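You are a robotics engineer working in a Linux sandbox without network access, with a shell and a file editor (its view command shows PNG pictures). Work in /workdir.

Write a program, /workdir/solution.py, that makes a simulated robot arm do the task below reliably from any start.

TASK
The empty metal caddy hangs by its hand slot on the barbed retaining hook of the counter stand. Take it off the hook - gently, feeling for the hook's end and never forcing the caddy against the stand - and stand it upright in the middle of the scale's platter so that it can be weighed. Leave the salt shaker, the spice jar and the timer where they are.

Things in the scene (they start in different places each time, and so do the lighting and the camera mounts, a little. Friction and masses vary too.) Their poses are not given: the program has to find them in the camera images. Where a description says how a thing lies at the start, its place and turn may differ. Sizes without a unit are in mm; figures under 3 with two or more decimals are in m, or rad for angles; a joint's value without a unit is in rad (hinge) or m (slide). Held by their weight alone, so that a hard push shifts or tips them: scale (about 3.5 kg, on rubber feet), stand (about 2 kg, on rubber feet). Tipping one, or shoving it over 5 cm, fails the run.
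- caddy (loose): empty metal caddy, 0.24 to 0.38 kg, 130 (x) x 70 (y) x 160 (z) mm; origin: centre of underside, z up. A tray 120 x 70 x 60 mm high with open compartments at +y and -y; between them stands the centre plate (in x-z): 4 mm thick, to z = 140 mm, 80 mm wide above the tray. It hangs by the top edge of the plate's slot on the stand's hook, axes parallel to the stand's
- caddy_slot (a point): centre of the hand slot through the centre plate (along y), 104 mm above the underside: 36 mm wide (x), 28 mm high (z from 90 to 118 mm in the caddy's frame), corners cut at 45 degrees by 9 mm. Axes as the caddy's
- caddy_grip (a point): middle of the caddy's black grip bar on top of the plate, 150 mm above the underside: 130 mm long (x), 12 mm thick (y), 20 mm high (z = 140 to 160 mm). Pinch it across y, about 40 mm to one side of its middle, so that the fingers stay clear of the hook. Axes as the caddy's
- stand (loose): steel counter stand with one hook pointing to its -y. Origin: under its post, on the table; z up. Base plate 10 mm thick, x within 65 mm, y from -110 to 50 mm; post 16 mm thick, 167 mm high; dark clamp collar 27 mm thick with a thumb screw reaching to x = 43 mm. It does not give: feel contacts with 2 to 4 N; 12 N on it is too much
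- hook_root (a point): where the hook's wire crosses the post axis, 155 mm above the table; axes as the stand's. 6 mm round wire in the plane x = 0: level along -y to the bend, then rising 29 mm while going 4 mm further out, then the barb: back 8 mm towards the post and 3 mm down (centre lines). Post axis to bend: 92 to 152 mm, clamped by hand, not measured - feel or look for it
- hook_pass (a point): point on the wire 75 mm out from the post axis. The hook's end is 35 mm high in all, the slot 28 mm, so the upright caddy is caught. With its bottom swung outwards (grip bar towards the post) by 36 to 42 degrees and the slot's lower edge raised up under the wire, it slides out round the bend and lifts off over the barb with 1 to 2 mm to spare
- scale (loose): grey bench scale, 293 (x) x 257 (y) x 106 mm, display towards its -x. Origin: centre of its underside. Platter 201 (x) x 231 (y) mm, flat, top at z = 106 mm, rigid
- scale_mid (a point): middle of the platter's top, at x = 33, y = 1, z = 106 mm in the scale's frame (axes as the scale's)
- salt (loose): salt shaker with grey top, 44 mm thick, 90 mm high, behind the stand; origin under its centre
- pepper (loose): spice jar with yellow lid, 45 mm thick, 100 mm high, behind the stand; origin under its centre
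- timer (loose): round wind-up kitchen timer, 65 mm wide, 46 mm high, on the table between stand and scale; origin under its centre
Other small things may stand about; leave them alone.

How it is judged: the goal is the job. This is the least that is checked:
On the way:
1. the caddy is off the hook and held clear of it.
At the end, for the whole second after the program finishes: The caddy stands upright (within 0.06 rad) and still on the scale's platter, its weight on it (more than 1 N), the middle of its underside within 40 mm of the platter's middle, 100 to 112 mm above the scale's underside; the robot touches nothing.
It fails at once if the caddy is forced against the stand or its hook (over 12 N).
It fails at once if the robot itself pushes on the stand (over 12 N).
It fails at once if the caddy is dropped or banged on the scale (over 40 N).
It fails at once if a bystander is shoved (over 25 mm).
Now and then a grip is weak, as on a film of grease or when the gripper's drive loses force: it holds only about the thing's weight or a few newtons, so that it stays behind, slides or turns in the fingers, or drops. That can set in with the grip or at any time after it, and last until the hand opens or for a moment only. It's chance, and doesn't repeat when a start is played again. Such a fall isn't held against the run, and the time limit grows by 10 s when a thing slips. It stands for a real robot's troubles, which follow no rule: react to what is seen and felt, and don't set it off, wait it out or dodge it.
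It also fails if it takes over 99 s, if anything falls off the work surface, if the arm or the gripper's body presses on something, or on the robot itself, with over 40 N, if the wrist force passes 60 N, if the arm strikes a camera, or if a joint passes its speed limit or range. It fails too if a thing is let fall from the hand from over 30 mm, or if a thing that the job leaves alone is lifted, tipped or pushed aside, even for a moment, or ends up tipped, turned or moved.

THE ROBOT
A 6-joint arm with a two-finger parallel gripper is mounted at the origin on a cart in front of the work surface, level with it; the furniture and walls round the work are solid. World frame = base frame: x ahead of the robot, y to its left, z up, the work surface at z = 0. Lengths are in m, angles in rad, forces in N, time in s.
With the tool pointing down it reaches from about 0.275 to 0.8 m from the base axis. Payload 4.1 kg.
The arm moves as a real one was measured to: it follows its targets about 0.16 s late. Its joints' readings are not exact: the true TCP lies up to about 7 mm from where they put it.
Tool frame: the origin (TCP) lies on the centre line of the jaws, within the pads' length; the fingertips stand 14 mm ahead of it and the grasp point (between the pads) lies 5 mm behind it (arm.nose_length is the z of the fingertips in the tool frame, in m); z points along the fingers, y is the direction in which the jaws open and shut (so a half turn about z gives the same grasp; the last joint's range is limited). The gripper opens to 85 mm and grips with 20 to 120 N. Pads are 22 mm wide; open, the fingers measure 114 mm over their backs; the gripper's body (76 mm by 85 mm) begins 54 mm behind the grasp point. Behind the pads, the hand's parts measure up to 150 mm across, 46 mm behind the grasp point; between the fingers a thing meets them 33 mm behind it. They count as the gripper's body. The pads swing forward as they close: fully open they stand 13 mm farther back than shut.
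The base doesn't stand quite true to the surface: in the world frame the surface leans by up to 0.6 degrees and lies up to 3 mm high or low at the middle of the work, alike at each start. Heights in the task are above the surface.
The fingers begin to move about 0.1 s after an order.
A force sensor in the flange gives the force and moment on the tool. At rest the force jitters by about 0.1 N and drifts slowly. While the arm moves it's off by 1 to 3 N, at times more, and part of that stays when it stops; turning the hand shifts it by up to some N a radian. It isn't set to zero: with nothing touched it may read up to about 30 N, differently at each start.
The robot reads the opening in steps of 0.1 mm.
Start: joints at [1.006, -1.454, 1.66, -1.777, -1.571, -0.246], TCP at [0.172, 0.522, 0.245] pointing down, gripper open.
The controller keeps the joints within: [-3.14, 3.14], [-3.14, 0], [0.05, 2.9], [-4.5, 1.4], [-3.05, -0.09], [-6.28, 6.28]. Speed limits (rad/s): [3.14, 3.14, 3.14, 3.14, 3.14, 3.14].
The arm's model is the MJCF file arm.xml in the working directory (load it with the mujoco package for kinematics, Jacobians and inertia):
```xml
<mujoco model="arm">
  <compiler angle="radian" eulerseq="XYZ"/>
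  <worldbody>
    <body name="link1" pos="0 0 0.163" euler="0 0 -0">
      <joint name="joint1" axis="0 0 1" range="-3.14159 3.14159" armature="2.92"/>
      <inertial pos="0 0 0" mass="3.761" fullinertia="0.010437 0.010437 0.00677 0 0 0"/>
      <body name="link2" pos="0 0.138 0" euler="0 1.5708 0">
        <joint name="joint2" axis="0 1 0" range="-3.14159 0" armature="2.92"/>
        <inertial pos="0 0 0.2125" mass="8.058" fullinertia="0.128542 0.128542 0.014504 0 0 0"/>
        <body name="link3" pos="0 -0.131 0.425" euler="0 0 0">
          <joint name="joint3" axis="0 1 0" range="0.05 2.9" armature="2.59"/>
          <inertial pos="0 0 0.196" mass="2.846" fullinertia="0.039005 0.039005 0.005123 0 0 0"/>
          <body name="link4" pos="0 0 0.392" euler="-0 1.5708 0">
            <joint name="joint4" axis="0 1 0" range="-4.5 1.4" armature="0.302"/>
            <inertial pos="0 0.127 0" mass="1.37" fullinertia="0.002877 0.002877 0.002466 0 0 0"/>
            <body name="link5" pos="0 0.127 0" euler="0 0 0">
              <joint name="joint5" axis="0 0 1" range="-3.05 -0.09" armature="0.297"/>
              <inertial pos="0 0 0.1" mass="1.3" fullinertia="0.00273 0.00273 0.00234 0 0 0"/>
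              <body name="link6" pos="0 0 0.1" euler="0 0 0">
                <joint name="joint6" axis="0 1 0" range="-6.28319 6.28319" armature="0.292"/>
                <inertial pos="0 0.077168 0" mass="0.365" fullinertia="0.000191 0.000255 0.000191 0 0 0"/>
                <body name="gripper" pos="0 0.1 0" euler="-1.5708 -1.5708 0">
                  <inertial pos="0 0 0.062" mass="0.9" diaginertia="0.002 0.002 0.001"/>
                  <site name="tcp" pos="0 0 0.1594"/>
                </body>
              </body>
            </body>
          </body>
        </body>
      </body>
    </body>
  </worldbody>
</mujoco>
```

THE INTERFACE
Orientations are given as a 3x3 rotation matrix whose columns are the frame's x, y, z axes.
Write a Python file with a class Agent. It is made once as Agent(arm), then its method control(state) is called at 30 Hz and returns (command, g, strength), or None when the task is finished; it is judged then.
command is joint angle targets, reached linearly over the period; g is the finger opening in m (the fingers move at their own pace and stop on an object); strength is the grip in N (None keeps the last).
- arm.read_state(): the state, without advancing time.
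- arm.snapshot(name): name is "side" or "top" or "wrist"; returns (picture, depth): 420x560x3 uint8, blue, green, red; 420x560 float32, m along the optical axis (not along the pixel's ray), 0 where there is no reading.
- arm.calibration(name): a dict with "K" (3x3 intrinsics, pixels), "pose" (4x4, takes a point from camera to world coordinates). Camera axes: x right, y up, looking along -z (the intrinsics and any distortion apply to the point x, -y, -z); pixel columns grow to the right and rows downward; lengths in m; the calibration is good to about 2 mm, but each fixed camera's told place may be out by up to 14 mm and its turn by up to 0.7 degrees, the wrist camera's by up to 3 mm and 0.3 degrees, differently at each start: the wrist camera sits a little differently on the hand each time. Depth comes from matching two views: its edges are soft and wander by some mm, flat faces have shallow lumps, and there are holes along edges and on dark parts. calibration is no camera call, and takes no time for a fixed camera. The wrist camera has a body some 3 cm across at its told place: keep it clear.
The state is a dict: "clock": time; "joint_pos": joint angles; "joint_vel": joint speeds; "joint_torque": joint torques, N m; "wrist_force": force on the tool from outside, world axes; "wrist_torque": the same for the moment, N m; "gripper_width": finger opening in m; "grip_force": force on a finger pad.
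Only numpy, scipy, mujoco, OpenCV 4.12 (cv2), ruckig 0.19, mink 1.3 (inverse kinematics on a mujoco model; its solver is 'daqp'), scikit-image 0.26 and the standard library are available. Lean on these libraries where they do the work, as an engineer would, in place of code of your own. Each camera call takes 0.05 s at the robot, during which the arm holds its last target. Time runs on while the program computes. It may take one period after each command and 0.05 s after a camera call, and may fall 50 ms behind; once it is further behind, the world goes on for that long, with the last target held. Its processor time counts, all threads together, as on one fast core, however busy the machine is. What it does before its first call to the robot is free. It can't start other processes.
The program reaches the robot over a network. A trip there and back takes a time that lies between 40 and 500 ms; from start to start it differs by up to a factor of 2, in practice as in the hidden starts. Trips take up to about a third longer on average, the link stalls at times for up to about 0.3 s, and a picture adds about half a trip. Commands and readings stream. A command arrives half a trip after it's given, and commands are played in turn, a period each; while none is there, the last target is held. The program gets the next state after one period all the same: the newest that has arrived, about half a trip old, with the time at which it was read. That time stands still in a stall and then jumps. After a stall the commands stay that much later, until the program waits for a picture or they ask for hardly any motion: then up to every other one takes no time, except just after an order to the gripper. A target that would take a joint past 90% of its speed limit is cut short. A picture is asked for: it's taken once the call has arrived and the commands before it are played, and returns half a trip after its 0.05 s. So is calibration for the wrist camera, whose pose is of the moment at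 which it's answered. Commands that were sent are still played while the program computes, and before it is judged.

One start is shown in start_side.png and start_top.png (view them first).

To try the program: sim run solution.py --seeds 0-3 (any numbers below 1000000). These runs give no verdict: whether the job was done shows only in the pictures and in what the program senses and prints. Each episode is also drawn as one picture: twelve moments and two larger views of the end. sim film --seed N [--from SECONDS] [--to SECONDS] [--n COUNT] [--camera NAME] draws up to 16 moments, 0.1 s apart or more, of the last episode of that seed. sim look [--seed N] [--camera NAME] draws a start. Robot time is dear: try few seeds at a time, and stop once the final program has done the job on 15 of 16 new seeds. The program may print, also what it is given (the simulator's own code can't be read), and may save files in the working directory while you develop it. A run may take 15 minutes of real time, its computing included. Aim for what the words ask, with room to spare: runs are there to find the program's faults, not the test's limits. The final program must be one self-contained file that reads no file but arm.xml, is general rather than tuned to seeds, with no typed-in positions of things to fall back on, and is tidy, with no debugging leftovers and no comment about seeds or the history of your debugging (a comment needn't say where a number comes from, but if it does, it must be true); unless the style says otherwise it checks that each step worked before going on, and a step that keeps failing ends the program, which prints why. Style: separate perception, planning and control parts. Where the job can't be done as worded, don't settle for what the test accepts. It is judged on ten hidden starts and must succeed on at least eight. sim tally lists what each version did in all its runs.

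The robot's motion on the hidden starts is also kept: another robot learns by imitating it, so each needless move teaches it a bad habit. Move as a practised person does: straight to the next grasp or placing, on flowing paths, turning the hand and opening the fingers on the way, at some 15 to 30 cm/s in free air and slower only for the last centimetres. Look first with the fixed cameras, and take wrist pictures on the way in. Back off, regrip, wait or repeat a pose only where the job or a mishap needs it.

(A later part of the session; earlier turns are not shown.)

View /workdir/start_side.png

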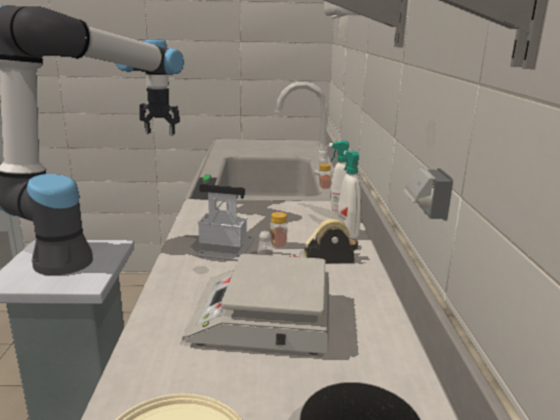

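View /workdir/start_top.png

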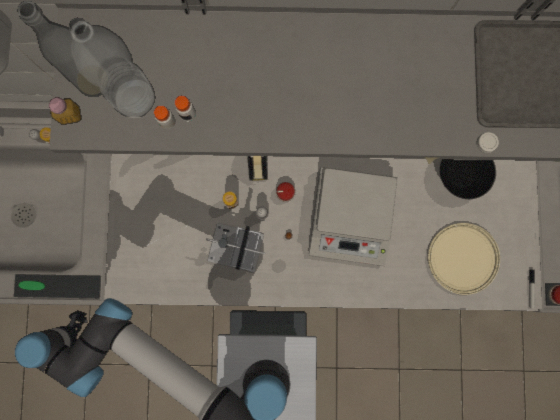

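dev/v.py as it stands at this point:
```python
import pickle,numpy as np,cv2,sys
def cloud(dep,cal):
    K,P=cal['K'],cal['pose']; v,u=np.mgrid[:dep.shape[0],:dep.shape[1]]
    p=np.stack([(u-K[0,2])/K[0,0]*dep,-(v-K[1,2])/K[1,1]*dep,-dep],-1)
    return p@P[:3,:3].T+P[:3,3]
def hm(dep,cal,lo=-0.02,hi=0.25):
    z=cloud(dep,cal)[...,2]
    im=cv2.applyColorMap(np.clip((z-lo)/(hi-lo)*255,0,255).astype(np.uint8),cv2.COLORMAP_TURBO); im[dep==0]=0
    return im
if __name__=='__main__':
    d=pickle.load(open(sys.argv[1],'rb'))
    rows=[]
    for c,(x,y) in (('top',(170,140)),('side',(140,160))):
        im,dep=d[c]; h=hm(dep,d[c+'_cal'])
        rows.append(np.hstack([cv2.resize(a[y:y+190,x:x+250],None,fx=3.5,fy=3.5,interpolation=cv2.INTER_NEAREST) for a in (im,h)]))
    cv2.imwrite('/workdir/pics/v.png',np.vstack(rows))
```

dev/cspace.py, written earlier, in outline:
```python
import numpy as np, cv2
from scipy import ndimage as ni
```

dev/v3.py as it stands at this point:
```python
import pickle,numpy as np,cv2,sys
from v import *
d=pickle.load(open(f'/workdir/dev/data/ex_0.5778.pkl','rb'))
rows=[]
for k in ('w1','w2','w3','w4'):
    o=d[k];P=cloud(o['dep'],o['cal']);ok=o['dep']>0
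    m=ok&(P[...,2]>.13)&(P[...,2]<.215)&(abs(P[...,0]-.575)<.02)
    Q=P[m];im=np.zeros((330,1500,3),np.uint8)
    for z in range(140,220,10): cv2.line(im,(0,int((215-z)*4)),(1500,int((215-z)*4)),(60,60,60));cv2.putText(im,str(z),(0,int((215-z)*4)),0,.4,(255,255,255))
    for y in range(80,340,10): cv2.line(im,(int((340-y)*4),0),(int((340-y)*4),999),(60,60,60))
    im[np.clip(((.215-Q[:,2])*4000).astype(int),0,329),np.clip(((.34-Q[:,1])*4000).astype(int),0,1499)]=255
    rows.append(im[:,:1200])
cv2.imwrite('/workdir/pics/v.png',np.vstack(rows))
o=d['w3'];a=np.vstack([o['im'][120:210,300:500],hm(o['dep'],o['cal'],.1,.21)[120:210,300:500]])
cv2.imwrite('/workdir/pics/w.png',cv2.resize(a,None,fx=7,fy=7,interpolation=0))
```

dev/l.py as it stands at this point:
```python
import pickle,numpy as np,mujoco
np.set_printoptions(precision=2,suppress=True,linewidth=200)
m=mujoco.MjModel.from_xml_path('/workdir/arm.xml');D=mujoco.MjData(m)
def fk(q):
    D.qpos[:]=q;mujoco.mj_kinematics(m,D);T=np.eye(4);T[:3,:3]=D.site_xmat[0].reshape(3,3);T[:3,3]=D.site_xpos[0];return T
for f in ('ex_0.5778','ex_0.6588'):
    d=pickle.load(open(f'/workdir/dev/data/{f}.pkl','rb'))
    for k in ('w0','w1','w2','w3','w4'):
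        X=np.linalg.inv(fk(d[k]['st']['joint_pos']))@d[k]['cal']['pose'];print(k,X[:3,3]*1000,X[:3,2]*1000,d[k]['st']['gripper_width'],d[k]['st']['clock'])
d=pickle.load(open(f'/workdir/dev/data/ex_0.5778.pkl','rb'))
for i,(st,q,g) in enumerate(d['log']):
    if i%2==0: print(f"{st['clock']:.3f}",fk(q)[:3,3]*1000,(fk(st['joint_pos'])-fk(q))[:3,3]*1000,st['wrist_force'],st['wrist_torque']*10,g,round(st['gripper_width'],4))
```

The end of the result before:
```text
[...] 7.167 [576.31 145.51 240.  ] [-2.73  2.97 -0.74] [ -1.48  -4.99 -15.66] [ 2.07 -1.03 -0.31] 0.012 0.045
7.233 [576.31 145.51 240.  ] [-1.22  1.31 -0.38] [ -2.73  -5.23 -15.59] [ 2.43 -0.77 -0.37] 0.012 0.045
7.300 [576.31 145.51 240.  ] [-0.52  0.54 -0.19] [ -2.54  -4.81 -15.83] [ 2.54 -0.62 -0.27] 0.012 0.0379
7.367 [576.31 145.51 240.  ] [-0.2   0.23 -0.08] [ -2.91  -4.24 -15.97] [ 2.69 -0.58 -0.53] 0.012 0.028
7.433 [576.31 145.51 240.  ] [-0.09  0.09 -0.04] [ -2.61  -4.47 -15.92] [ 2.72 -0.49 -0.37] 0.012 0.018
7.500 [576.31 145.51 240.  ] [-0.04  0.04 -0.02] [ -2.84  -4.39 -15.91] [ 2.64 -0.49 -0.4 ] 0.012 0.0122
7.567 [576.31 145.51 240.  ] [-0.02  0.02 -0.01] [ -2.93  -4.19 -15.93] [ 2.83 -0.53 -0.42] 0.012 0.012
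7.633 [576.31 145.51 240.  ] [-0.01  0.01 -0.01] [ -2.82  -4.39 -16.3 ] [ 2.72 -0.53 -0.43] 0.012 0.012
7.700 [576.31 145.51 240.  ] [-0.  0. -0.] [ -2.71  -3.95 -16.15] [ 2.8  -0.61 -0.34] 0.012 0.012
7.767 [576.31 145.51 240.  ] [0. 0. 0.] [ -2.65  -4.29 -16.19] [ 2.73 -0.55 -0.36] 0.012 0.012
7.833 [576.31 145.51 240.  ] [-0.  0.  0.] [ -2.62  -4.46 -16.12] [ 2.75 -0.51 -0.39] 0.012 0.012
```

```bash
cd /workdir; for s in $(seq 3 22); do sim look --seed $s --camera top; done > /tmp/l.txt; python - <<'E'
import cv2,numpy as np
fs=[l.split()[-1] for l in open('/tmp/l.txt')]
ims=[cv2.resize(cv2.imread(f)[120:330,130:450],None,fx=1.3,fy=1.3) for f in fs]
for i,m in enumerate(ims): cv2.putText(m,str(i+3),(5,20),0,.7,(0,255,255),2)
cv2.imwrite('/workdir/pics/v.png',np.vstack([np.hstack(ims[i:i+4]) for i in range(0,20,4)]))
E
```

View /workdir/pics/v.png

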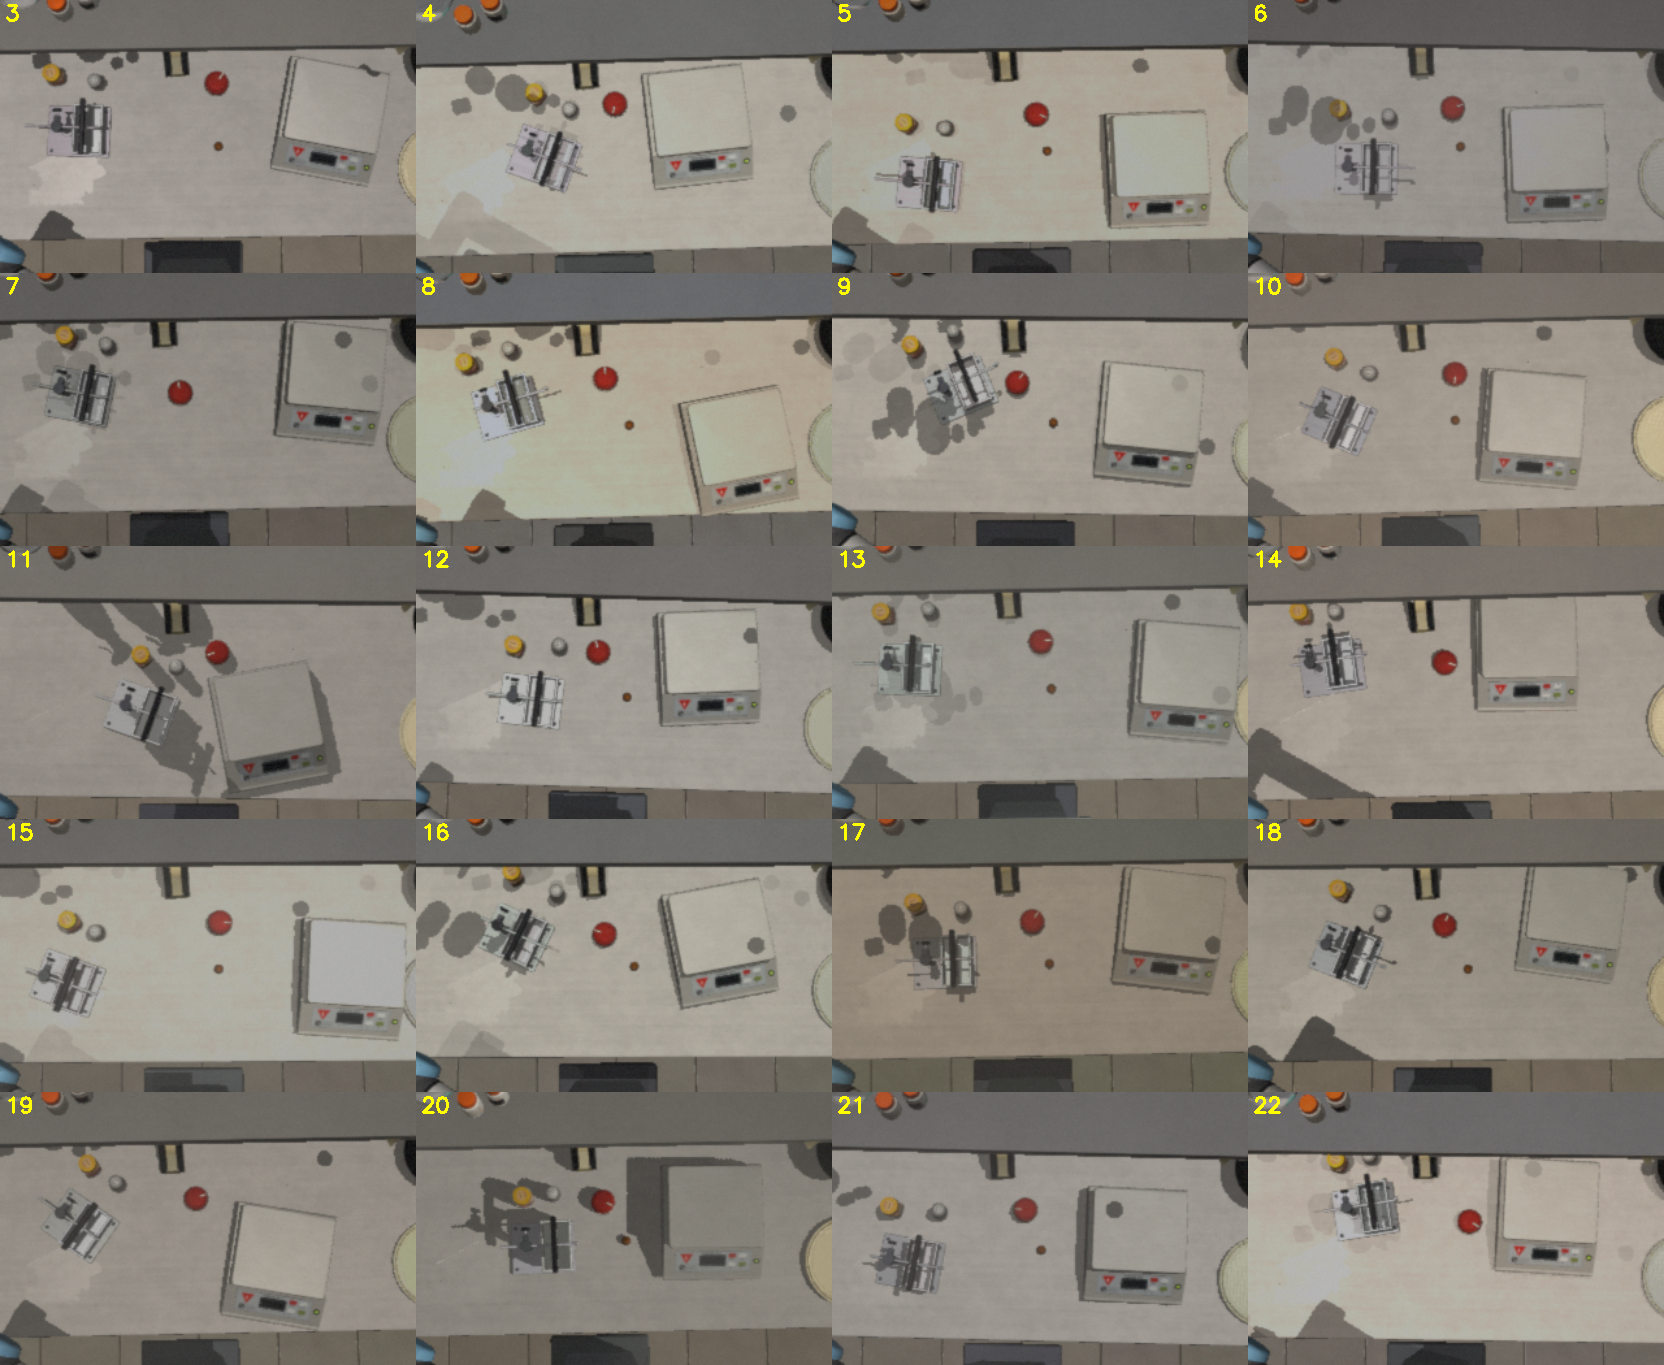

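```bash
cd /workdir/dev; cat > v4.py <<'E'
import pickle,numpy as np,cv2,sys
from v import *
d=pickle.load(open(f'/workdir/dev/data/ex_0.5778.pkl','rb'))
rows=[]
for k in ('w1','w3'):
    o=d[k];P=cloud(o['dep'],o['cal']);dep=o['dep']
    K=np.ones((3,3),np.uint8); hi=cv2.dilate(dep,K); lo=-cv2.dilate(-np.where(dep>0,dep,9).astype(np.float32),K)
    ok=(dep>0)&(hi-lo<.008)
    P=P[ok]; B=P[(abs(P[:,2]-.2035)<.002)&(abs(P[:,1]-.187)<.02)]; c=B.mean(0); x=np.linalg.svd(B[:,:2]-c[:2],full_matrices=False)[2][0];x*=np.sign(x[0])
    R=np.array([[x[0],-x[1],0],[x[1],x[0],0],[0,0,1]]); s=((B-c)@R)[:,0]; print(c,s.min(),s.max())
    Q=((P-c)@R-[s.min()+.065,0,-.16])*1000
    row=[]
    for a,b,m in ((0,2,(abs(Q[:,1])<25)),(1,2,abs(Q[:,0])<45),(0,1,Q[:,2]>45)):
        im=np.zeros((600,600,3),np.uint8); off=(90,10) if b==2 else (90,90)
        for z in range(-90,180,10):
            cv2.line(im,(0,int(600-(z+off[1])*10/3)),(600,int(600-(z+off[1])*10/3)),(60,60,60));cv2.putText(im,str(z),(0,int(600-(z+off[1])*10/3)),0,.35,(0,255,255))
            cv2.line(im,(int((z+90)*10/3),0),(int((z+90)*10/3),600),(60,60,60) if z else (0,0,200))
        im[np.clip((600-(Q[m,b]+off[1])*10/3).astype(int),0,599),np.clip(((Q[m,a]+90)*10/3).astype(int),0,599)]=255
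        row.append(im)
    rows.append(np.hstack(row))
cv2.imwrite('/workdir/pics/v.png',np.vstack(rows))
E
python v4.py
```

View /workdir/pics/v.png

```text
[0.57640138 0.17763125 0.20382483] -0.06778889821655176 0.05808154433571909
[0.57930493 0.17739874 0.20346173] -0.07131927883453495 0.055433513255731516
```

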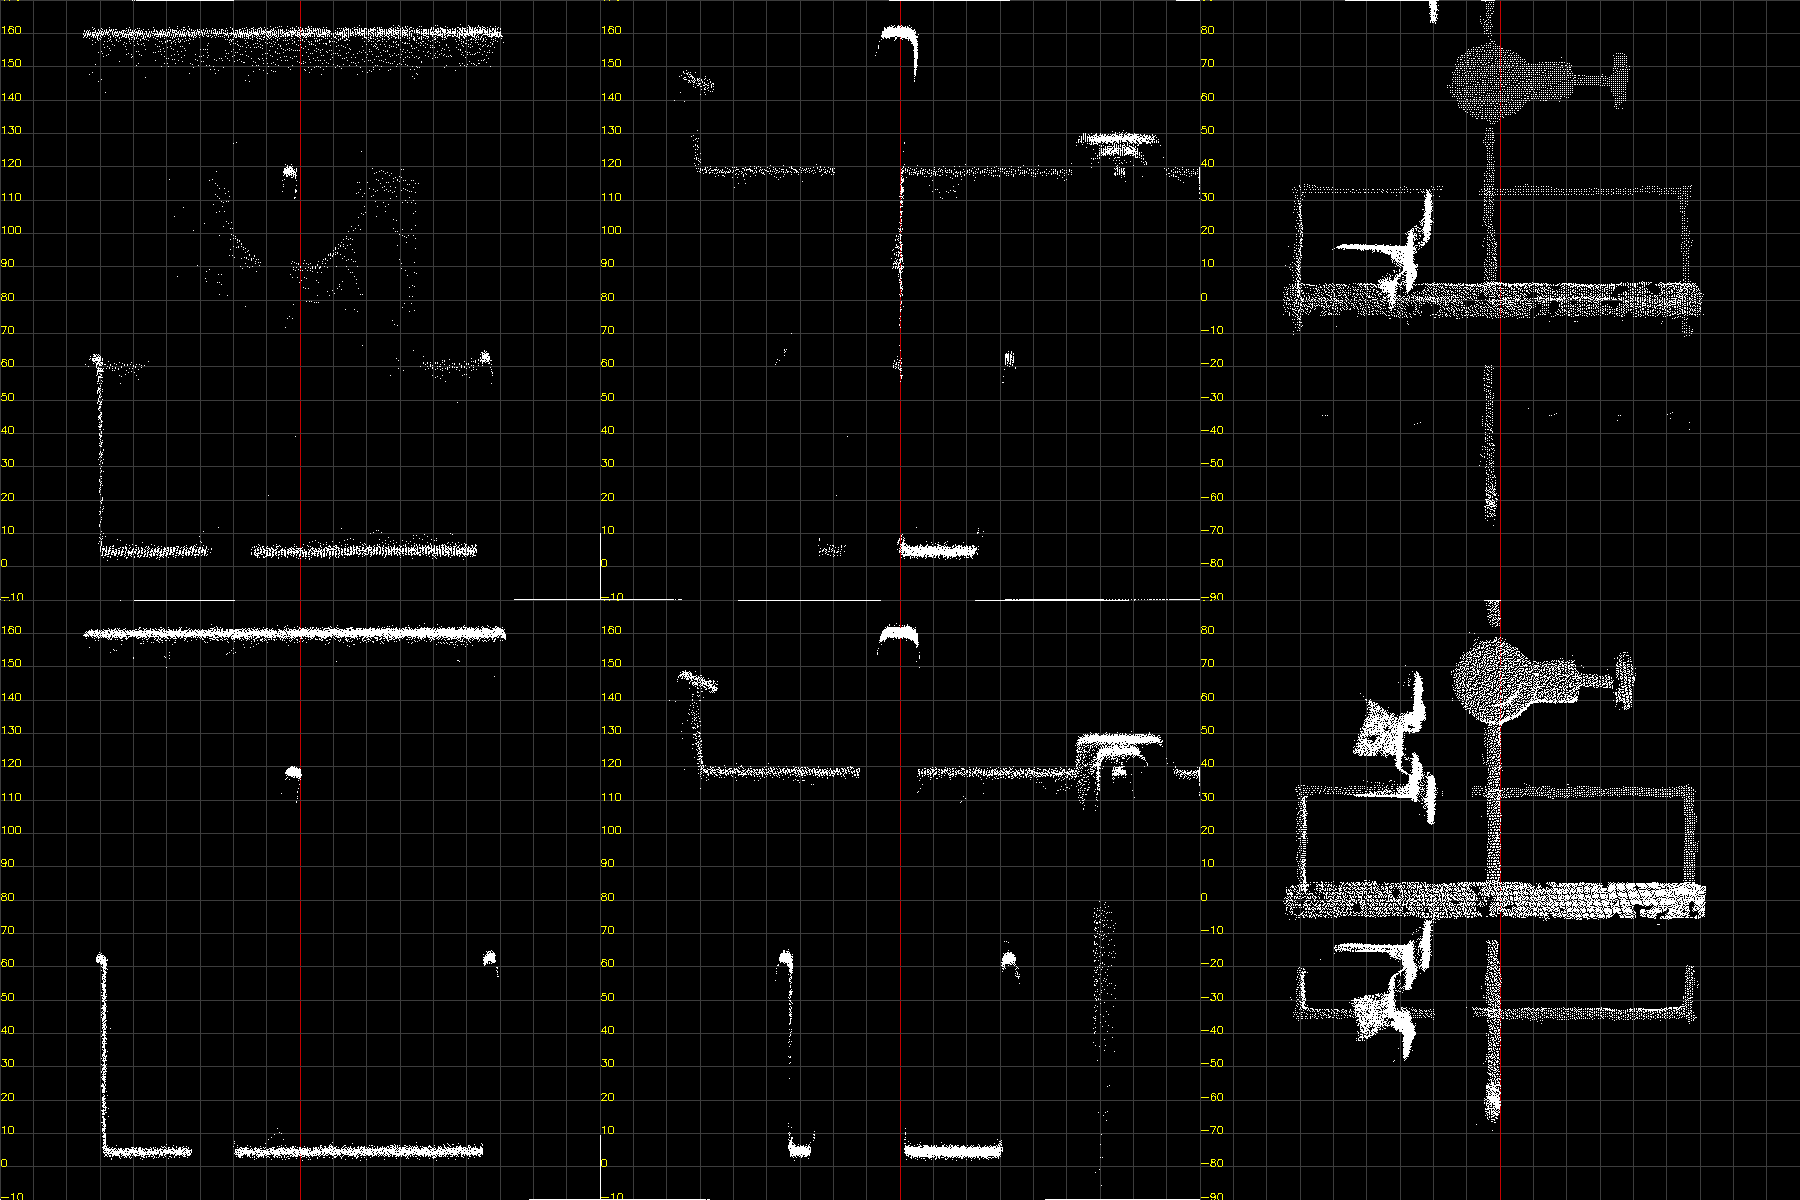

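```bash
cd /workdir; cat > solution.py <<'E'
"""Take the caddy off its barbed hook and stand it in the middle of the scale."""
import os
from collections import deque, namedtuple

import cv2
import mink
import mujoco
import numpy as np
import ruckig
from scipy import ndimage
from scipy.interpolate import PchipInterpolator
from scipy.spatial.transform import Rotation

MM = 1e-3
PERIOD = 1 / 30
UP = np.array([0.0, 0.0, 1.0])

# Caddy frame: origin in the middle of the hand slot, x along the grip bar, z up.
SLOT_HEIGHT = 104 * MM
BAR_MID = 46 * MM
BAR_TOP = 56 * MM
BAR_LENGTH = 130 * MM
HANG = 11 * MM
WIRE_HEIGHT = 155 * MM
PLATTER_HEIGHT = 106 * MM
PLATTER_SIZE = np.array([201, 231]) * MM


class Failure(Exception):
    """A step that cannot be completed."""


def pose(position=(0, 0, 0), rotation=np.eye(3)):
    T = np.eye(4)
    T[:3, :3], T[:3, 3] = rotation, position
    return T


def inverse(T):
    return pose(-T[:3, :3].T @ T[:3, 3], T[:3, :3].T)


def transform(T, points):
    return points @ T[:3, :3].T + T[:3, 3]


def shifted(T, offset):
    return pose(T[:3, 3] + offset, T[:3, :3])


def turn(vector):
    return Rotation.from_rotvec(vector).as_matrix()


def turn_between(A, B):
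    """Rotation vector, in A's axes, that takes pose A to pose B."""
    return Rotation.from_matrix(A[:3, :3].T @ B[:3, :3]).as_rotvec()


def upright(x_axis, z_axis=UP):
    y_axis = np.cross(z_axis, x_axis)
    y_axis /= np.linalg.norm(y_axis)
    return np.column_stack([np.cross(y_axis, z_axis), y_axis, z_axis])


def lean(T):
    return np.arccos(np.clip(T[2, 2], -1, 1))


# ------------------------------------------------------------------ perception

View = namedtuple("View", "points eye")


def make_view(depth, K, camera, step_limit):
    valid = depth > 0
    kernel = np.ones((3, 3), np.uint8)
    spread = cv2.dilate(depth, kernel) - cv2.erode(np.where(valid, depth, np.float32(99)), kernel)
    row, col = np.nonzero(valid & (spread < step_limit * depth))
    d = depth[row, col]
    local = np.column_stack([(col - K[0, 2]) / K[0, 0] * d, (K[1, 2] - row) / K[1, 1] * d, -d])
    return View(transform(camera, local), camera[:3, 3])


def thin(points, count):
    if len(points) <= count:
        return points
    return points[np.random.default_rng(0).choice(len(points), count, replace=False)]


def fit_plane(points, band):
    """z = a x + b y + c through the points that lie within `band` of it."""
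    points = thin(points, 3000)
    A = np.column_stack([points[:, :2], np.ones(len(points))])
    plane = np.array([0, 0, np.median(points[:, 2])])
    for width in (4 * band, 2 * band, band, band):
        near = np.abs(A @ plane - points[:, 2]) < width
        plane = np.linalg.lstsq(A[near], points[near, 2], rcond=None)[0]
    return plane


def over_table(points):
    """The points within the arm's reach, with z counted from the work surface."""
    p = points[(points[:, 0] > 0.2) & (np.hypot(points[:, 0], points[:, 1]) < 0.95)
               & (points[:, 2] > -0.05) & (points[:, 2] < 0.45)]
    plane = fit_plane(p[p[:, 2] < 0.05], 4 * MM)
    return np.column_stack([p[:, :2], p[:, 2] - p[:, :2] @ plane[:2] - plane[2]])


def clusters(points, cell, least):
    if len(points) < least:
        return []
    index = ((points[:, :2] - points[:, :2].min(0)) / cell).astype(int)
    grid = np.zeros(index.max(0) + 1, bool)
    grid[tuple(index.T)] = True
    label = ndimage.label(grid, np.ones((3, 3)))[0][tuple(index.T)]
    return [points[label == k] for k in np.nonzero(np.bincount(label) >= least)[0]]


def find_bar(points, bar_top, shortest=0.105):
    """Rough upright caddy pose from its grip bar: a free-standing level ridge of its length."""
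    z = points[:, 2]
    taller = points[(z > bar_top + 25 * MM) & (z < bar_top + 70 * MM), :2]
    found = []
    for p in clusters(points[np.abs(z - bar_top + 1 * MM) < 10 * MM], 7 * MM, 25):
        mean = p[:, :2].mean(0)
        axes = np.linalg.eigh(np.cov(p[:, :2].T))[1][:, ::-1]
        axes[:, 0] *= np.sign(axes[0, 0])
        low, high = np.percentile((p[:, :2] - mean) @ axes, [1, 99], axis=0)
        length, width = high - low
        crowded = np.sum(np.linalg.norm(taller - mean, axis=1) < 50 * MM) > 10
        if shortest < length < 0.15 and width < 0.035 and not crowded:
            middle = mean + axes[:, 0] * (low[0] + high[0]) / 2
            found.append((abs(length - BAR_LENGTH), pose([*middle, bar_top - BAR_TOP], upright([*axes[:, 0], 0]))))
    return min(found, key=lambda f: f[0])[1] if found else None


def find_platter(points):
    """Middle (x, y) of the level rectangle that has the platter's height and size."""
    for p in clusters(points[np.abs(points[:, 2] - PLATTER_HEIGHT) < 6 * MM], 8 * MM, 500):
        middle, size, _ = cv2.minAreaRect(p[:, :2].astype(np.float32))
        if np.all(np.abs(np.sort(size) - PLATTER_SIZE) < 22 * MM):
            return np.array(middle)
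    return None


class Shape:
    def __init__(self, radii):
        self.radii = np.array(radii) * MM

    def offsets(self, points):
        raise NotImplementedError

    def distance(self, points, eye):
        """Signed distance of each point from the surface that faces the eye, and that surface's normal."""
        offsets = self.offsets(points)
        reach = np.sqrt(np.einsum("ijk,ijk->ij", offsets, offsets))
        part = np.argmin(reach - self.radii, axis=1)
        rows = np.arange(len(points))
        reach = reach[rows, part]
        normal = offsets[rows, part] / np.maximum(reach, 1e-9)[:, None]
        sight = eye - points
        side = np.where(np.sum(normal * sight, 1) < -0.15 * np.linalg.norm(sight, axis=1), -1.0, 1.0)
        return side * reach - self.radii[part], side[:, None] * normal

    def fit(self, points, eye, guess, scales, stiffness):
        T = guess
        for scale in scales:
            back = inverse(T)
            local = transform(back, points)
            error, normal = self.distance(local, transform(back, eye))
            weight = 1 / (1 + (error / scale) ** 2) ** 2
            J = np.hstack([normal, np.cross(local, normal)])
            drift = np.r_[np.zeros(3), turn_between(guess, T)]
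            prior = np.r_[np.zeros(3), stiffness] * weight.sum()
            H = J.T @ (J * weight[:, None]) + np.diag(prior + np.repeat([1e-1, 1e-4], 3))
            step = np.linalg.solve(H, J.T @ (weight * error) - prior * drift)
            T = T @ pose(step[:3], turn(step[3:]))
        return T

    def matches(self, points, eye, T, tolerance):
        back = inverse(T)
        local = transform(back, points)
        return local[np.abs(self.distance(local, transform(back, eye))[0]) < tolerance]


class Boxes(Shape):
    def __init__(self, rows):
        rows = np.array(rows, float)
        super().__init__(rows[:, 6])
        self.low, self.high = rows[:, 0:6:2] * MM, rows[:, 1:6:2] * MM

    def offsets(self, points):
        return points[:, None] - np.clip(points[:, None], self.low, self.high)


class Wire(Shape):
    def __init__(self, corners, radius):
        corners = np.array(corners) * MM
        super().__init__([radius] * (len(corners) - 1))
        self.start, self.run = corners[:-1], np.diff(corners, axis=0)

    def offsets(self, points):
        d = points[:, None] - self.start
        along = np.clip(np.sum(d * self.run, 2) / np.sum(self.run ** 2, 1), 0, 1)
        return d - along[..., None] * self.run


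CADDY = Boxes([
    (-62, 62, -3, 3, 39, 53, 3),                    # grip bar
    (-38, 38, 0, 0, -46, 36, 2),                    # centre plate
    (-58, 58, 0, 0, -102, -46, 2),                  # its part inside the tray
    (-58, 58, -33, 33, -102, -102, 2),              # floor
    (-58.5, -58.5, -33.5, 33.5, -102, -43, 1.5),    # walls
    (58.5, 58.5, -33.5, 33.5, -102, -43, 1.5),
    (-58.5, 58.5, -33.5, -33.5, -102, -43, 1.5),
    (-58.5, 58.5, 33.5, 33.5, -102, -43, 1.5)])
HOOK = Wire([(0, 78, 0), (0, 0, 0), (0, -4, 29), (0, 4, 26)], 3)


def inside(points, T, low, high):
    local = transform(inverse(T), points)
    return points[np.all((local > np.array(low) * MM) & (local < np.array(high) * MM), axis=1)]


def without_hand(view, tool):
    local = transform(inverse(tool), view.points)
    hand = (local[:, 2] < 17 * MM) & (np.abs(local[:, 0]) < 25 * MM) | (local[:, 2] < -45 * MM)
    return View(view.points[~hand], view.eye)


def fit_caddy(view, guess):
    """Caddy pose near the guess, or None if the picture does not bear it out."""
    bar = thin(inside(view.points, guess, (-85, -14, 28), (85, 14, 75)), 400)
    tray = thin(inside(view.points, guess, (-80, -45, -112), (80, 45, -25)), 700)
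    if len(bar) < 50:
        return None
    points = np.vstack([bar, tray])
    T = CADDY.fit(points, view.eye, guess, np.geomspace(10, 1.5, 14) * MM, (1e-6, 1e-6, 1e-6))
    near = CADDY.matches(points, view.eye, T, 2 * MM)
    on_bar = np.sum(near[:, 2] > 36 * MM)
    return T if on_bar > 0.6 * len(bar) and len(near) - on_bar > 0.4 * len(tray) else None


def fit_hook(view, guess):
    """Hook pose (origin at the bend) near the guess, or None if wire and barb are not both seen."""
    end = thin(inside(view.points, guess, (-10, -16, 5), (10, 14, 40)), 400)
    wire = thin(inside(view.points, guess, (-10, 5, -6), (10, 75, 9)), 300)
    if len(end) < 30 or len(wire) < 30:
        return None
    points = np.vstack([end, wire])
    T = HOOK.fit(points, view.eye, guess, np.geomspace(5, 1.2, 14) * MM, (1e-2, 1e-1, 1e-4))
    near = HOOK.matches(points, view.eye, T, 1.5 * MM)
    return T if np.sum(near[:, 2] > 24 * MM) > 30 and np.sum(near[:, 2] < 4 * MM) > 30 else None


def find_hook(view, caddy):
    """The hook that the caddy hangs on: its barb is the only thing at that height in front of the slot."""
    wire = pose(transform(caddy, HANG * UP), upright(caddy[:3, 0]))
    barb = inside(view.points, wire, (-15, -150, 23), (15, -9, 38))
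    if len(barb) < 30:
        return None
    x, y, _ = np.median(transform(inverse(wire), barb), axis=0)
    return fit_hook(view, wire @ pose((x, y, 0)))


def fit_platter(view, middle, caddy):
    """Pose of the platter's top at the given middle, from the part seen beside the caddy."""
    p = inside(view.points, pose(middle), (-110, -110, -12), (110, 110, 12))
    if len(p) < 500:
        return None
    a, b, c = fit_plane(p, 1.5 * MM)
    normal = np.array([-a, -b, 1]) / np.linalg.norm([a, b, 1])
    return pose([*middle[:2], a * middle[0] + b * middle[1] + c], upright(caddy[:3, 0], normal))


# -------------------------------------------------------------------- planning

GRASP = pose((-40 * MM, 0, BAR_MID - 7 * MM), np.diag([1.0, -1.0, -1.0]))
HOVER = 85 * MM
FREE_SPEED = 0.28
TILT = 48
SET_DOWN_GAP = 25 * MM


def trajectory(waypoints, carried=np.eye(4)):
    """Tool poses, one a period, on a smooth path from rest to rest."""
    first = waypoints[0][0]
    knots = np.array([np.r_[transform(inverse(first), T[:3, 3]), turn_between(first, T)] for T, _ in waypoints])
    gaps = np.diff(knots, axis=0)
    lengths = np.maximum(np.linalg.norm(gaps[:, :3], axis=1), 0.15 * np.linalg.norm(gaps[:, 3:], axis=1))
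    along = np.r_[0, np.cumsum(np.maximum(lengths, 1e-6))]
    curve = PchipInterpolator(along, knots)
    s = np.linspace(0, along[-1], 600)
    speed = np.sqrt(np.interp(s, along, [v ** 2 for _, v in waypoints]))
    cruise = np.r_[0, np.cumsum(np.diff(s) * 2 / (speed[1:] + speed[:-1]))]

    ramp = ruckig.InputParameter(1)
    ramp.current_position, ramp.target_position = [0.0], [cruise[-1]]
    ramp.max_velocity, ramp.max_acceleration, ramp.max_jerk = [1.0], [3.5], [25.0]
    profile = ruckig.Trajectory(1)
    ruckig.Ruckig(1).calculate(ramp, profile)
    times = np.minimum(np.arange(1, np.ceil(profile.duration / PERIOD) + 1) * PERIOD, profile.duration)
    samples = curve(np.interp([profile.at_time(t)[0][0] for t in times], cruise, s))
    grip = inverse(carried)
    return [first @ pose(k[:3], R) @ grip for k, R in zip(samples, turn(samples[:, 3:]))]


def on_hook(hook, out, up, tilt):
    """Caddy pose with the slot's middle `out` and `up` mm from the bend and its bottom swung out by `tilt` degrees."""
    return hook @ pose((0, -out * MM, up * MM), turn([-np.radians(tilt), 0, 0]))


def hook_coordinates(hook, caddy):
    T = inverse(hook) @ caddy
    return -T[1, 3] / MM, T[2, 3] / MM, np.degrees(np.arctan2(T[1, 2], T[2, 2]))


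def plan_descent(tool, caddy):
    grasp = caddy @ GRASP
    return trajectory([(tool, 0.2), (grasp @ pose((0, 0, -30 * MM)), 0.16), (grasp, 0.06)])


def plan_slide(hook, caddy, held):
    out = hook_coordinates(hook, caddy)[0]
    way = -10 - out
    return trajectory([(caddy, 0.05),
                       (on_hook(hook, out + 0.03 * way, -4, 2), 0.06),
                       (on_hook(hook, out + 0.25 * way, 0, 13), 0.1),
                       (on_hook(hook, -10, 0, TILT), 0.1)], held)


EXIT = [(-3.5, 2, TILT, 0.025), (-0.9, 8, TILT, 0.02), (-0.8, 15, TILT, 0.02), (1, 22, TILT, 0.03),
        (6, 33, TILT, 0.08), (16, 54, 46, 0.15), (40, 80, 34, 0.2)]


def plan_exit(hook, caddy, held, goal):
    way = [(caddy, 0.03)] + [(on_hook(hook, *p[:3]), p[3]) for p in EXIT]
    clear = way[-1][0]
    middle = pose((clear[:3, 3] + 2 * goal[:3, 3]) / 3, goal[:3, :3])
    middle[2, 3] = goal[2, 3] + 10 * MM
    return trajectory(way + [(middle, FREE_SPEED), (goal, 0.2)], held)


# --------------------------------------------------------------------- control

OPEN = 40 * MM
GRIP = 60.0


class Kinematics:
    def __init__(self):
        beside = os.path.join(os.path.dirname(os.path.abspath(__file__)), "arm.xml")
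        model = mujoco.MjModel.from_xml_path(beside if os.path.exists(beside) else "arm.xml")
        self.configuration = mink.Configuration(model)
        self.task = mink.FrameTask("tcp", "site", position_cost=1.0, orientation_cost=0.3)
        self.limits = [mink.ConfigurationLimit(model)]

    def forward(self, joints):
        self.configuration.update(joints)
        return self.configuration.get_transform_frame_to_world("tcp", "site").as_matrix()

    def solve(self, tool, joints):
        self.configuration.update(joints)
        self.task.set_target(mink.SE3.from_matrix(tool))
        for _ in range(3):
            step = mink.solve_ik(self.configuration, [self.task], 1.0, "daqp", damping=1e-8, limits=self.limits)
            self.configuration.integrate_inplace(step, 1.0)
        return self.configuration.q


class Agent:
    def __init__(self, arm):
        self.arm = arm
        self.kinematics = Kinematics()
        self.state = self.joints = self.target = None
        self.opening = OPEN
        self.forces = deque(maxlen=4)
        self.steps = self.job()

    def control(self, state):
        self.state = state
        self.forces.append(state["wrist_force"])
        try:
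            next(self.steps)
        except StopIteration:
            return None
        except Failure as failure:
            print("Stopped:", failure)
            return None
        return self.joints, self.opening, GRIP

    def note(self, *a):
        pass

    def tool(self):
        return self.kinematics.forward(self.state["joint_pos"])

    def force(self):
        return np.mean(self.forces, axis=0)

    def follow(self, poses, stop=None):
        for tool in poses:
            if stop and stop():
                return False
            self.target, self.joints = tool, self.kinematics.solve(tool, self.joints)
            yield
        return True

    def settle(self, tolerance=1.0 * MM):
        for _ in range(45):
            if np.linalg.norm(self.tool()[:3, 3] - self.target[:3, 3]) < tolerance:
                return
            yield

    def look(self):
        yield from self.settle()
        depth = self.arm.snapshot("wrist")[1]
        self.state = self.arm.read_state()
        tool = self.tool()
        return without_hand(make_view(depth, self.lens, tool @ self.mount, 0.04), tool), tool

    def fixed_view(self, name):
        told = self.arm.calibration(name)
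        return make_view(self.arm.snapshot(name)[1], told["K"], told["pose"], 0.03)

    def grip(self):
        self.opening = 0.0
        for _ in range(45):
            yield
            if self.state["grip_force"] > 0.7 * GRIP and self.state["gripper_width"] < 16 * MM:
                break

    def job(self):
        self.joints = self.state["joint_pos"].copy()
        self.target = self.tool()
        told = self.arm.calibration("wrist")
        self.lens, self.mount = told["K"], inverse(self.target) @ told["pose"]
        bar_top = WIRE_HEIGHT - HANG + BAR_TOP
        seen = []
        for name in ("top", "side"):
            p = over_table(self.fixed_view(name).points)
            seen.append((find_bar(p, bar_top), find_platter(p)))
            self.note(name, seen[-1][0] is not None and seen[-1][0][:3, 3], seen[-1][1])
        bars = [b for b, _ in seen if b is not None]
        rough = pose(np.mean([b[:3, 3] for b in bars], 0), upright(np.mean([b[:3, 0] for b in bars], 0)))
        hover = shifted(rough @ GRASP, HOVER * UP)
        yield from self.follow(trajectory([(self.target, FREE_SPEED), (hover, FREE_SPEED)]))
        view, tool = yield from self.look()
        guess = find_bar(over_table(view.points), bar_top, 0.08)
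        caddy = fit_caddy(view, guess)
        hook = find_hook(view, caddy)
        self.note("caddy", caddy[:3, 3], np.degrees(turn_between(rough, caddy)), "hook", hook_coordinates(hook, caddy), (inverse(hook) @ caddy)[0, 3])
        middle = np.r_[np.mean([p + caddy[:2, 3] - b[:2, 3] for b, p in seen if b is not None and p is not None], 0),
                       hook[2, 3] - WIRE_HEIGHT + PLATTER_HEIGHT]
        yield from self.follow(plan_descent(self.target, caddy))
        yield from self.settle(4 * MM)
        self.note("close")
        yield from self.grip()
        held = inverse(GRASP)
        self.note("slide")
        yield from self.follow(plan_slide(hook, caddy, held))
        view, tool = yield from self.look()
        caddy = fit_caddy(view, tool @ held)
        hook2 = fit_hook(view, hook)
        d = inverse(held) @ inverse(tool) @ caddy
        self.note("held", d[:3, 3] / MM, np.degrees(turn_between(np.eye(4), d)), "hook", transform(inverse(hook), hook2[:3, 3]) / MM, np.degrees(turn_between(hook, hook2)), hook_coordinates(hook2, caddy))
        hook, held = hook2, inverse(tool) @ caddy
        yield from self.probe(hook, held)
        goal = pose(middle + (SLOT_HEIGHT + SET_DOWN_GAP) * UP, upright(hook[:3, 0]))
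        yield from self.follow(plan_exit(hook, self.target @ held, held, goal))
        view, tool = yield from self.look()
        caddy = fit_caddy(view, tool @ held)
        platter = fit_platter(view, middle, caddy)
        d = inverse(held) @ inverse(tool) @ caddy
        self.note("held", d[:3, 3] / MM, np.degrees(turn_between(np.eye(4), d)), "platter", platter[:3, 3] - middle, platter[:3, 2])
        held = inverse(tool) @ caddy
        rest = platter @ pose(SLOT_HEIGHT * UP)
        tare = self.force()
        yield from self.follow(trajectory([(self.target @ held, 0.08), (shifted(rest, 4 * MM * UP), 0.012), (shifted(rest, -3 * MM * UP), 0.006)], held),
                               lambda: self.state["wrist_force"][2] - tare[2] > 4)
        self.note("touch", ((self.target @ held)[2, 3] - rest[2, 3]) / MM)
        self.opening = OPEN
        while self.state["gripper_width"] < 22 * MM:
            yield
        yield from self.follow(trajectory([(self.target, 0.15), (shifted(self.target, 60 * MM * UP), 0.2)]))
        view, tool = yield from self.look()
        caddy = fit_caddy(view, rest)
        self.note("end", transform(inverse(rest), caddy[:3, 3]) / MM, np.degrees(turn_between(rest, caddy)))

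    def probe(self, hook, held):
        yield from ()
E
cat > dev/wrap.py <<'E'
import sys,pickle,os,time,numpy as np
sys.path.insert(0,'/workdir')
import solution as S
from solution import *
np.set_printoptions(precision=3,suppress=True,linewidth=200)
class Arm:
    def __init__(s,a,o): s.a=a; s.o=o; s.nose_length=a.nose_length
    def read_state(s): return s.a.read_state()
    def calibration(s,n):
        c=s.a.calibration(n); s.o['cal'][n]=c; return c
    def snapshot(s,n):
        r=s.a.snapshot(n); s.o['pics'].append((n,r[0],r[1],s.a.read_state())); return r
class Agent(S.Agent):
    def __init__(s,arm):
        s.o=dict(cal={},pics=[],log=[],notes=[]); super().__init__(Arm(arm,s.o))
    def note(s,*a):
        print(f"{s.state['clock']:.2f}",*[np.array(x) if isinstance(x,tuple) else x for x in a]); s.o['notes'].append((s.state['clock'],a))
    def save(s):
        n=f"/workdir/dev/data/r_{int(time.time())%100000}_{os.getpid()}.pkl"; pickle.dump(s.o,open(n,'wb')); print(n)
    def control(s,st):
        try: r=super().control(st)
        except Exception:
            s.save(); raise
        if r is None: s.save()
        else: s.o['log'].append((st,r[0].copy(),r[1]))
        return r
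E
cat > dev/t.py <<'E'
import sys,pickle,time; sys.path.insert(0,'/workdir')
from solution import *
import cspace
np.set_printoptions(precision=3,suppress=True,linewidth=200)
for f in ('ex_0.6588','ex_0.5778'):
    d=pickle.load(open(f'/workdir/dev/data/{f}.pkl','rb'))
    for c in ('top','side'):
        t=time.time();o=d[c];p=over_table(make_view(o['dep'],o['cal']['K'],o['cal']['pose'],.03).points);b=find_bar(p,.2);print(c,b is not None and b[:3,[0,3]].T,find_platter(p),time.time()-t)
K=Kinematics()
for k in ('w1','w2','w3','w4'):
    t=time.time();o=d[k];v=without_hand(make_view(o['dep'],o['cal']['K'],o['cal']['pose'],.04),K.forward(o['st']['joint_pos']));t1=time.time()
    g=find_bar(over_table(v.points),.2,.08);t2=time.time();c=fit_caddy(v,g);t3=time.time();h=find_hook(v,c);t4=time.time()
    print(k,c[:3,3]*1e3,np.degrees(turn_between(np.eye(4),c)),h[:3,3]*1e3,np.degrees(turn_between(np.eye(4),h)),np.diff([t,t1,t2,t3,t4]))
H=np.eye(4)
for u0 in (-100,-60,-16):
    P=plan_slide(H,on_hook(H,u0,-11,0),np.eye(4)); C=np.array([hook_coordinates(H,p) for p in P])
    print(len(P),np.array([cspace.clr(np.array(u),np.array(w),np.radians(t)) for u,w,t in C])[::2].round(1))
for dist in (.15,.5):
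  P=plan_exit(H,on_hook(H,-10,0,48),np.eye(4),pose((0.05,-dist,.08)));C=np.array([hook_coordinates(H,p) for p in P])
  print(np.c_[C,[cspace.clr(np.array(u),np.array(w),np.radians(t)) for u,w,t in C]][::4].round(1))
E
cd dev; python t.py
```

```text
top [[ 0.776  0.631 -0.   ]
 [ 0.435  0.269  0.144]] [ 0.536 -0.216] 0.10382604598999023
side False [ 0.554 -0.242] 0.0941929817199707
top [[ 0.999 -0.035  0.   ]
 [ 0.582  0.185  0.144]] [ 0.58  -0.342] 0.0831761360168457
side False [ 0.578 -0.339] 0.08745336532592773
w1 [570.382 176.212 148.22 ] [-0.089 -0.266 -0.859] [569.085 115.402 159.693] [-0.006 -0.    -1.008] [0.109 0.047 0.1   0.121]
w2 [571.005 176.273 147.891] [ 0.041 -0.204 -0.612] [569.511 116.318 159.243] [-0.001 -0.    -0.729] [0.055 0.043 0.06  0.095]
w3 [571.051 176.724 147.761] [-0.113 -0.18  -0.599] [569.671 116.186 159.294] [-0.003 -0.    -0.664] [0.066 0.073 0.137 0.146]
w4 [571.58  177.203 147.587] [-0.507 -0.157 -0.693] [570.264 116.681 159.051] [-0.002 -0.    -0.707] [0.065 0.052 0.126 0.113]
56 [ 0.   0.2  1.1  2.9  5.5  7.2  8.2  9.1  9.8 10.2 10.2 10.   9.7  9.4  9.1  8.8  8.4  8.1  7.6  7.2  6.8  6.3  5.9  5.5  5.2  5.   4.9  4.9]
55 [ 0.   0.2  1.1  3.1  5.7  7.3  8.3  9.2  9.8 10.2 10.2 10.   9.7  9.4  9.1  8.8  8.4  8.   7.6  7.2  6.7  6.3  5.8  5.4  5.1  5.   4.9  4.9]
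55 [ 0.   0.2  1.2  3.1  5.4  7.   8.4  9.2  9.8 10.2 10.2 10.   9.7  9.4  9.1  8.7  8.4  8.   7.6  7.2  6.7  6.3  5.8  5.4  5.1  5.   4.9  4.9]
[[-10.   -0.   48.    4.9]
 [ -9.3  -0.   48.    4.9]
 [ -6.8   0.3  48.    5.1]
 [ -3.9   1.6  48.    6.5]
 [ -2.2   4.1  48.    6.6]
 [ -1.2   7.   48.    5.8]
 [ -0.7   9.6  48.    5. ]
 [ -0.8  12.3  48.    3.5]
 [ -0.8  15.   48.    2.9]
 [ -0.2  17.9  48.    3. ]
 [  0.8  21.4  48.    4.3]
 [  2.8  26.3  48.    6.6]
 [  6.8  34.8  48.    9.4]
 [ 12.5  48.8  46.8  16.4]
 [ 25.9  64.9  42.3  25.2]
 [ 42.3  82.2  32.5  29.5]
 [ 63.7  91.4  18.8  38.8]
 [ 93.3  92.    4.1  55.5]
 [123.8  88.3   0.   81.8]
 [143.6  82.4   0.  101.6]
 [149.7  80.1   0.  107.7]]
[[-10.   -0.   48.    4.9]
 [ -9.3  -0.   48.    4.9]
 [ -6.8   0.3  48.    5.1]
 [ -3.9   1.6  48.    6.5]
 [ -2.2   4.1  48.    6.6]
 [ -1.2   7.   48.    5.8]
 [ -0.7   9.6  48.    5. ]
 [ -0.8  12.3  48.    3.5]
 [ -0.8  15.   48.    2.9]
 [ -0.2  17.9  48.    3. ]
 [  0.8  21.4  48.    4.4]
 [  2.8  26.4  48.    6.6]
 [  6.9  34.9  48.    9.5]
 [ 12.6  48.9  46.8  16.5]
 [ 26.   64.9  41.7  24.6]
 [ 42.5  82.5  33.2  30.4]
 [ 61.   96.2  28.1  45.4]
 [ 83.9 105.5  23.2  65.7]
 [110.8 110.6  18.4  89.1]
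 [141.5 112.   13.9 115.4]
 [175.4 110.2   9.8 144.8]
 [212.  106.    6.3 177.2]
 [250.3 100.5   3.4 212.1]
 [289.5  94.9   1.3 248.9]
 [328.2  90.9   0.1 286.4]
 [365.2  89.5   0.  323.2]
 [400.   87.9   0.  358. ]
 [432.7  85.8   0.  390.7]
 [463.1  83.4   0.  421.1]
 [487.2  81.2   0.  445.2]
 [498.5  80.1   0.  456.5]
 [500.   80.    0.  458. ]]
```

```bash
cd /workdir/dev; env | grep -i thread; OMP_NUM_THREADS=1 OPENBLAS_NUM_THREADS=1 python t.py | head -8; python - <<'E'
import sys,pickle,time; sys.path.insert(0,'/workdir')
from solution import *
import cspace
np.set_printoptions(precision=3,suppress=True,linewidth=200)
for f in ('ex_0.6588','ex_0.5778'):
    d=pickle.load(open(f'/workdir/dev/data/{f}.pkl','rb'))
    o=d['side'];p=over_table(make_view(o['dep'],o['cal']['K'],o['cal']['pose'],.03).points)
    for lo,hi in ((.189,.209),(.18,.21)):
      for c in clusters(p[(p[:,2]>lo)&(p[:,2]<hi)],.01,10):
        if c[:,0].mean()<.7: print(lo,len(c),c.mean(0),np.ptp(c,axis=0))
us=np.arange(-4,8,.1)
for w in range(6,30,2):
    c=cspace.clr(us,us*0+w,np.radians(48));print(w,us[c.argmax()].round(1),c.max().round(2))
E
```

```text
top [[ 0.776  0.631 -0.   ]
 [ 0.435  0.269  0.144]] [ 0.536 -0.216] 0.08897042274475098
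side False [ 0.554 -0.242] 0.04243755340576172
top [[ 0.999 -0.035  0.   ]
 [ 0.582  0.185  0.144]] [ 0.58  -0.342] 0.029286623001098633
side False [ 0.578 -0.339] 0.03204631805419922
w1 [570.382 176.212 148.22 ] [-0.089 -0.266 -0.859] [569.085 115.402 159.693] [-0.006 -0.    -1.008] [0.025 0.024 0.033 0.04 ]
w2 [571.005 176.273 147.891] [ 0.041 -0.204 -0.612] [569.511 116.318 159.243] [-0.001 -0.    -0.729] [0.03  0.022 0.033 0.038]
0.189 19 [0.414 0.219 0.191] [0.029 0.028 0.005]
0.189 35 [0.474 0.262 0.193] [0.045 0.044 0.007]
0.18 112 [0.447 0.242 0.189] [0.096 0.073 0.016]
0.189 33 [0.548 0.192 0.192] [0.047 0.017 0.007]
0.189 45 [0.611 0.196 0.192] [0.052 0.024 0.006]
0.18 160 [0.582 0.193 0.188] [0.113 0.029 0.016]
6 -0.1 7.2
8 -0.5 6.03
10 -1.1 5.01
12 -1.5 4.28
14 -1.7 3.86
16 -1.6 3.69
18 -1.2 3.82
20 -0.4 4.31
22 0.5 4.95
24 1.5 5.58
26 2.6 6.41
28 4.0 7.57
```

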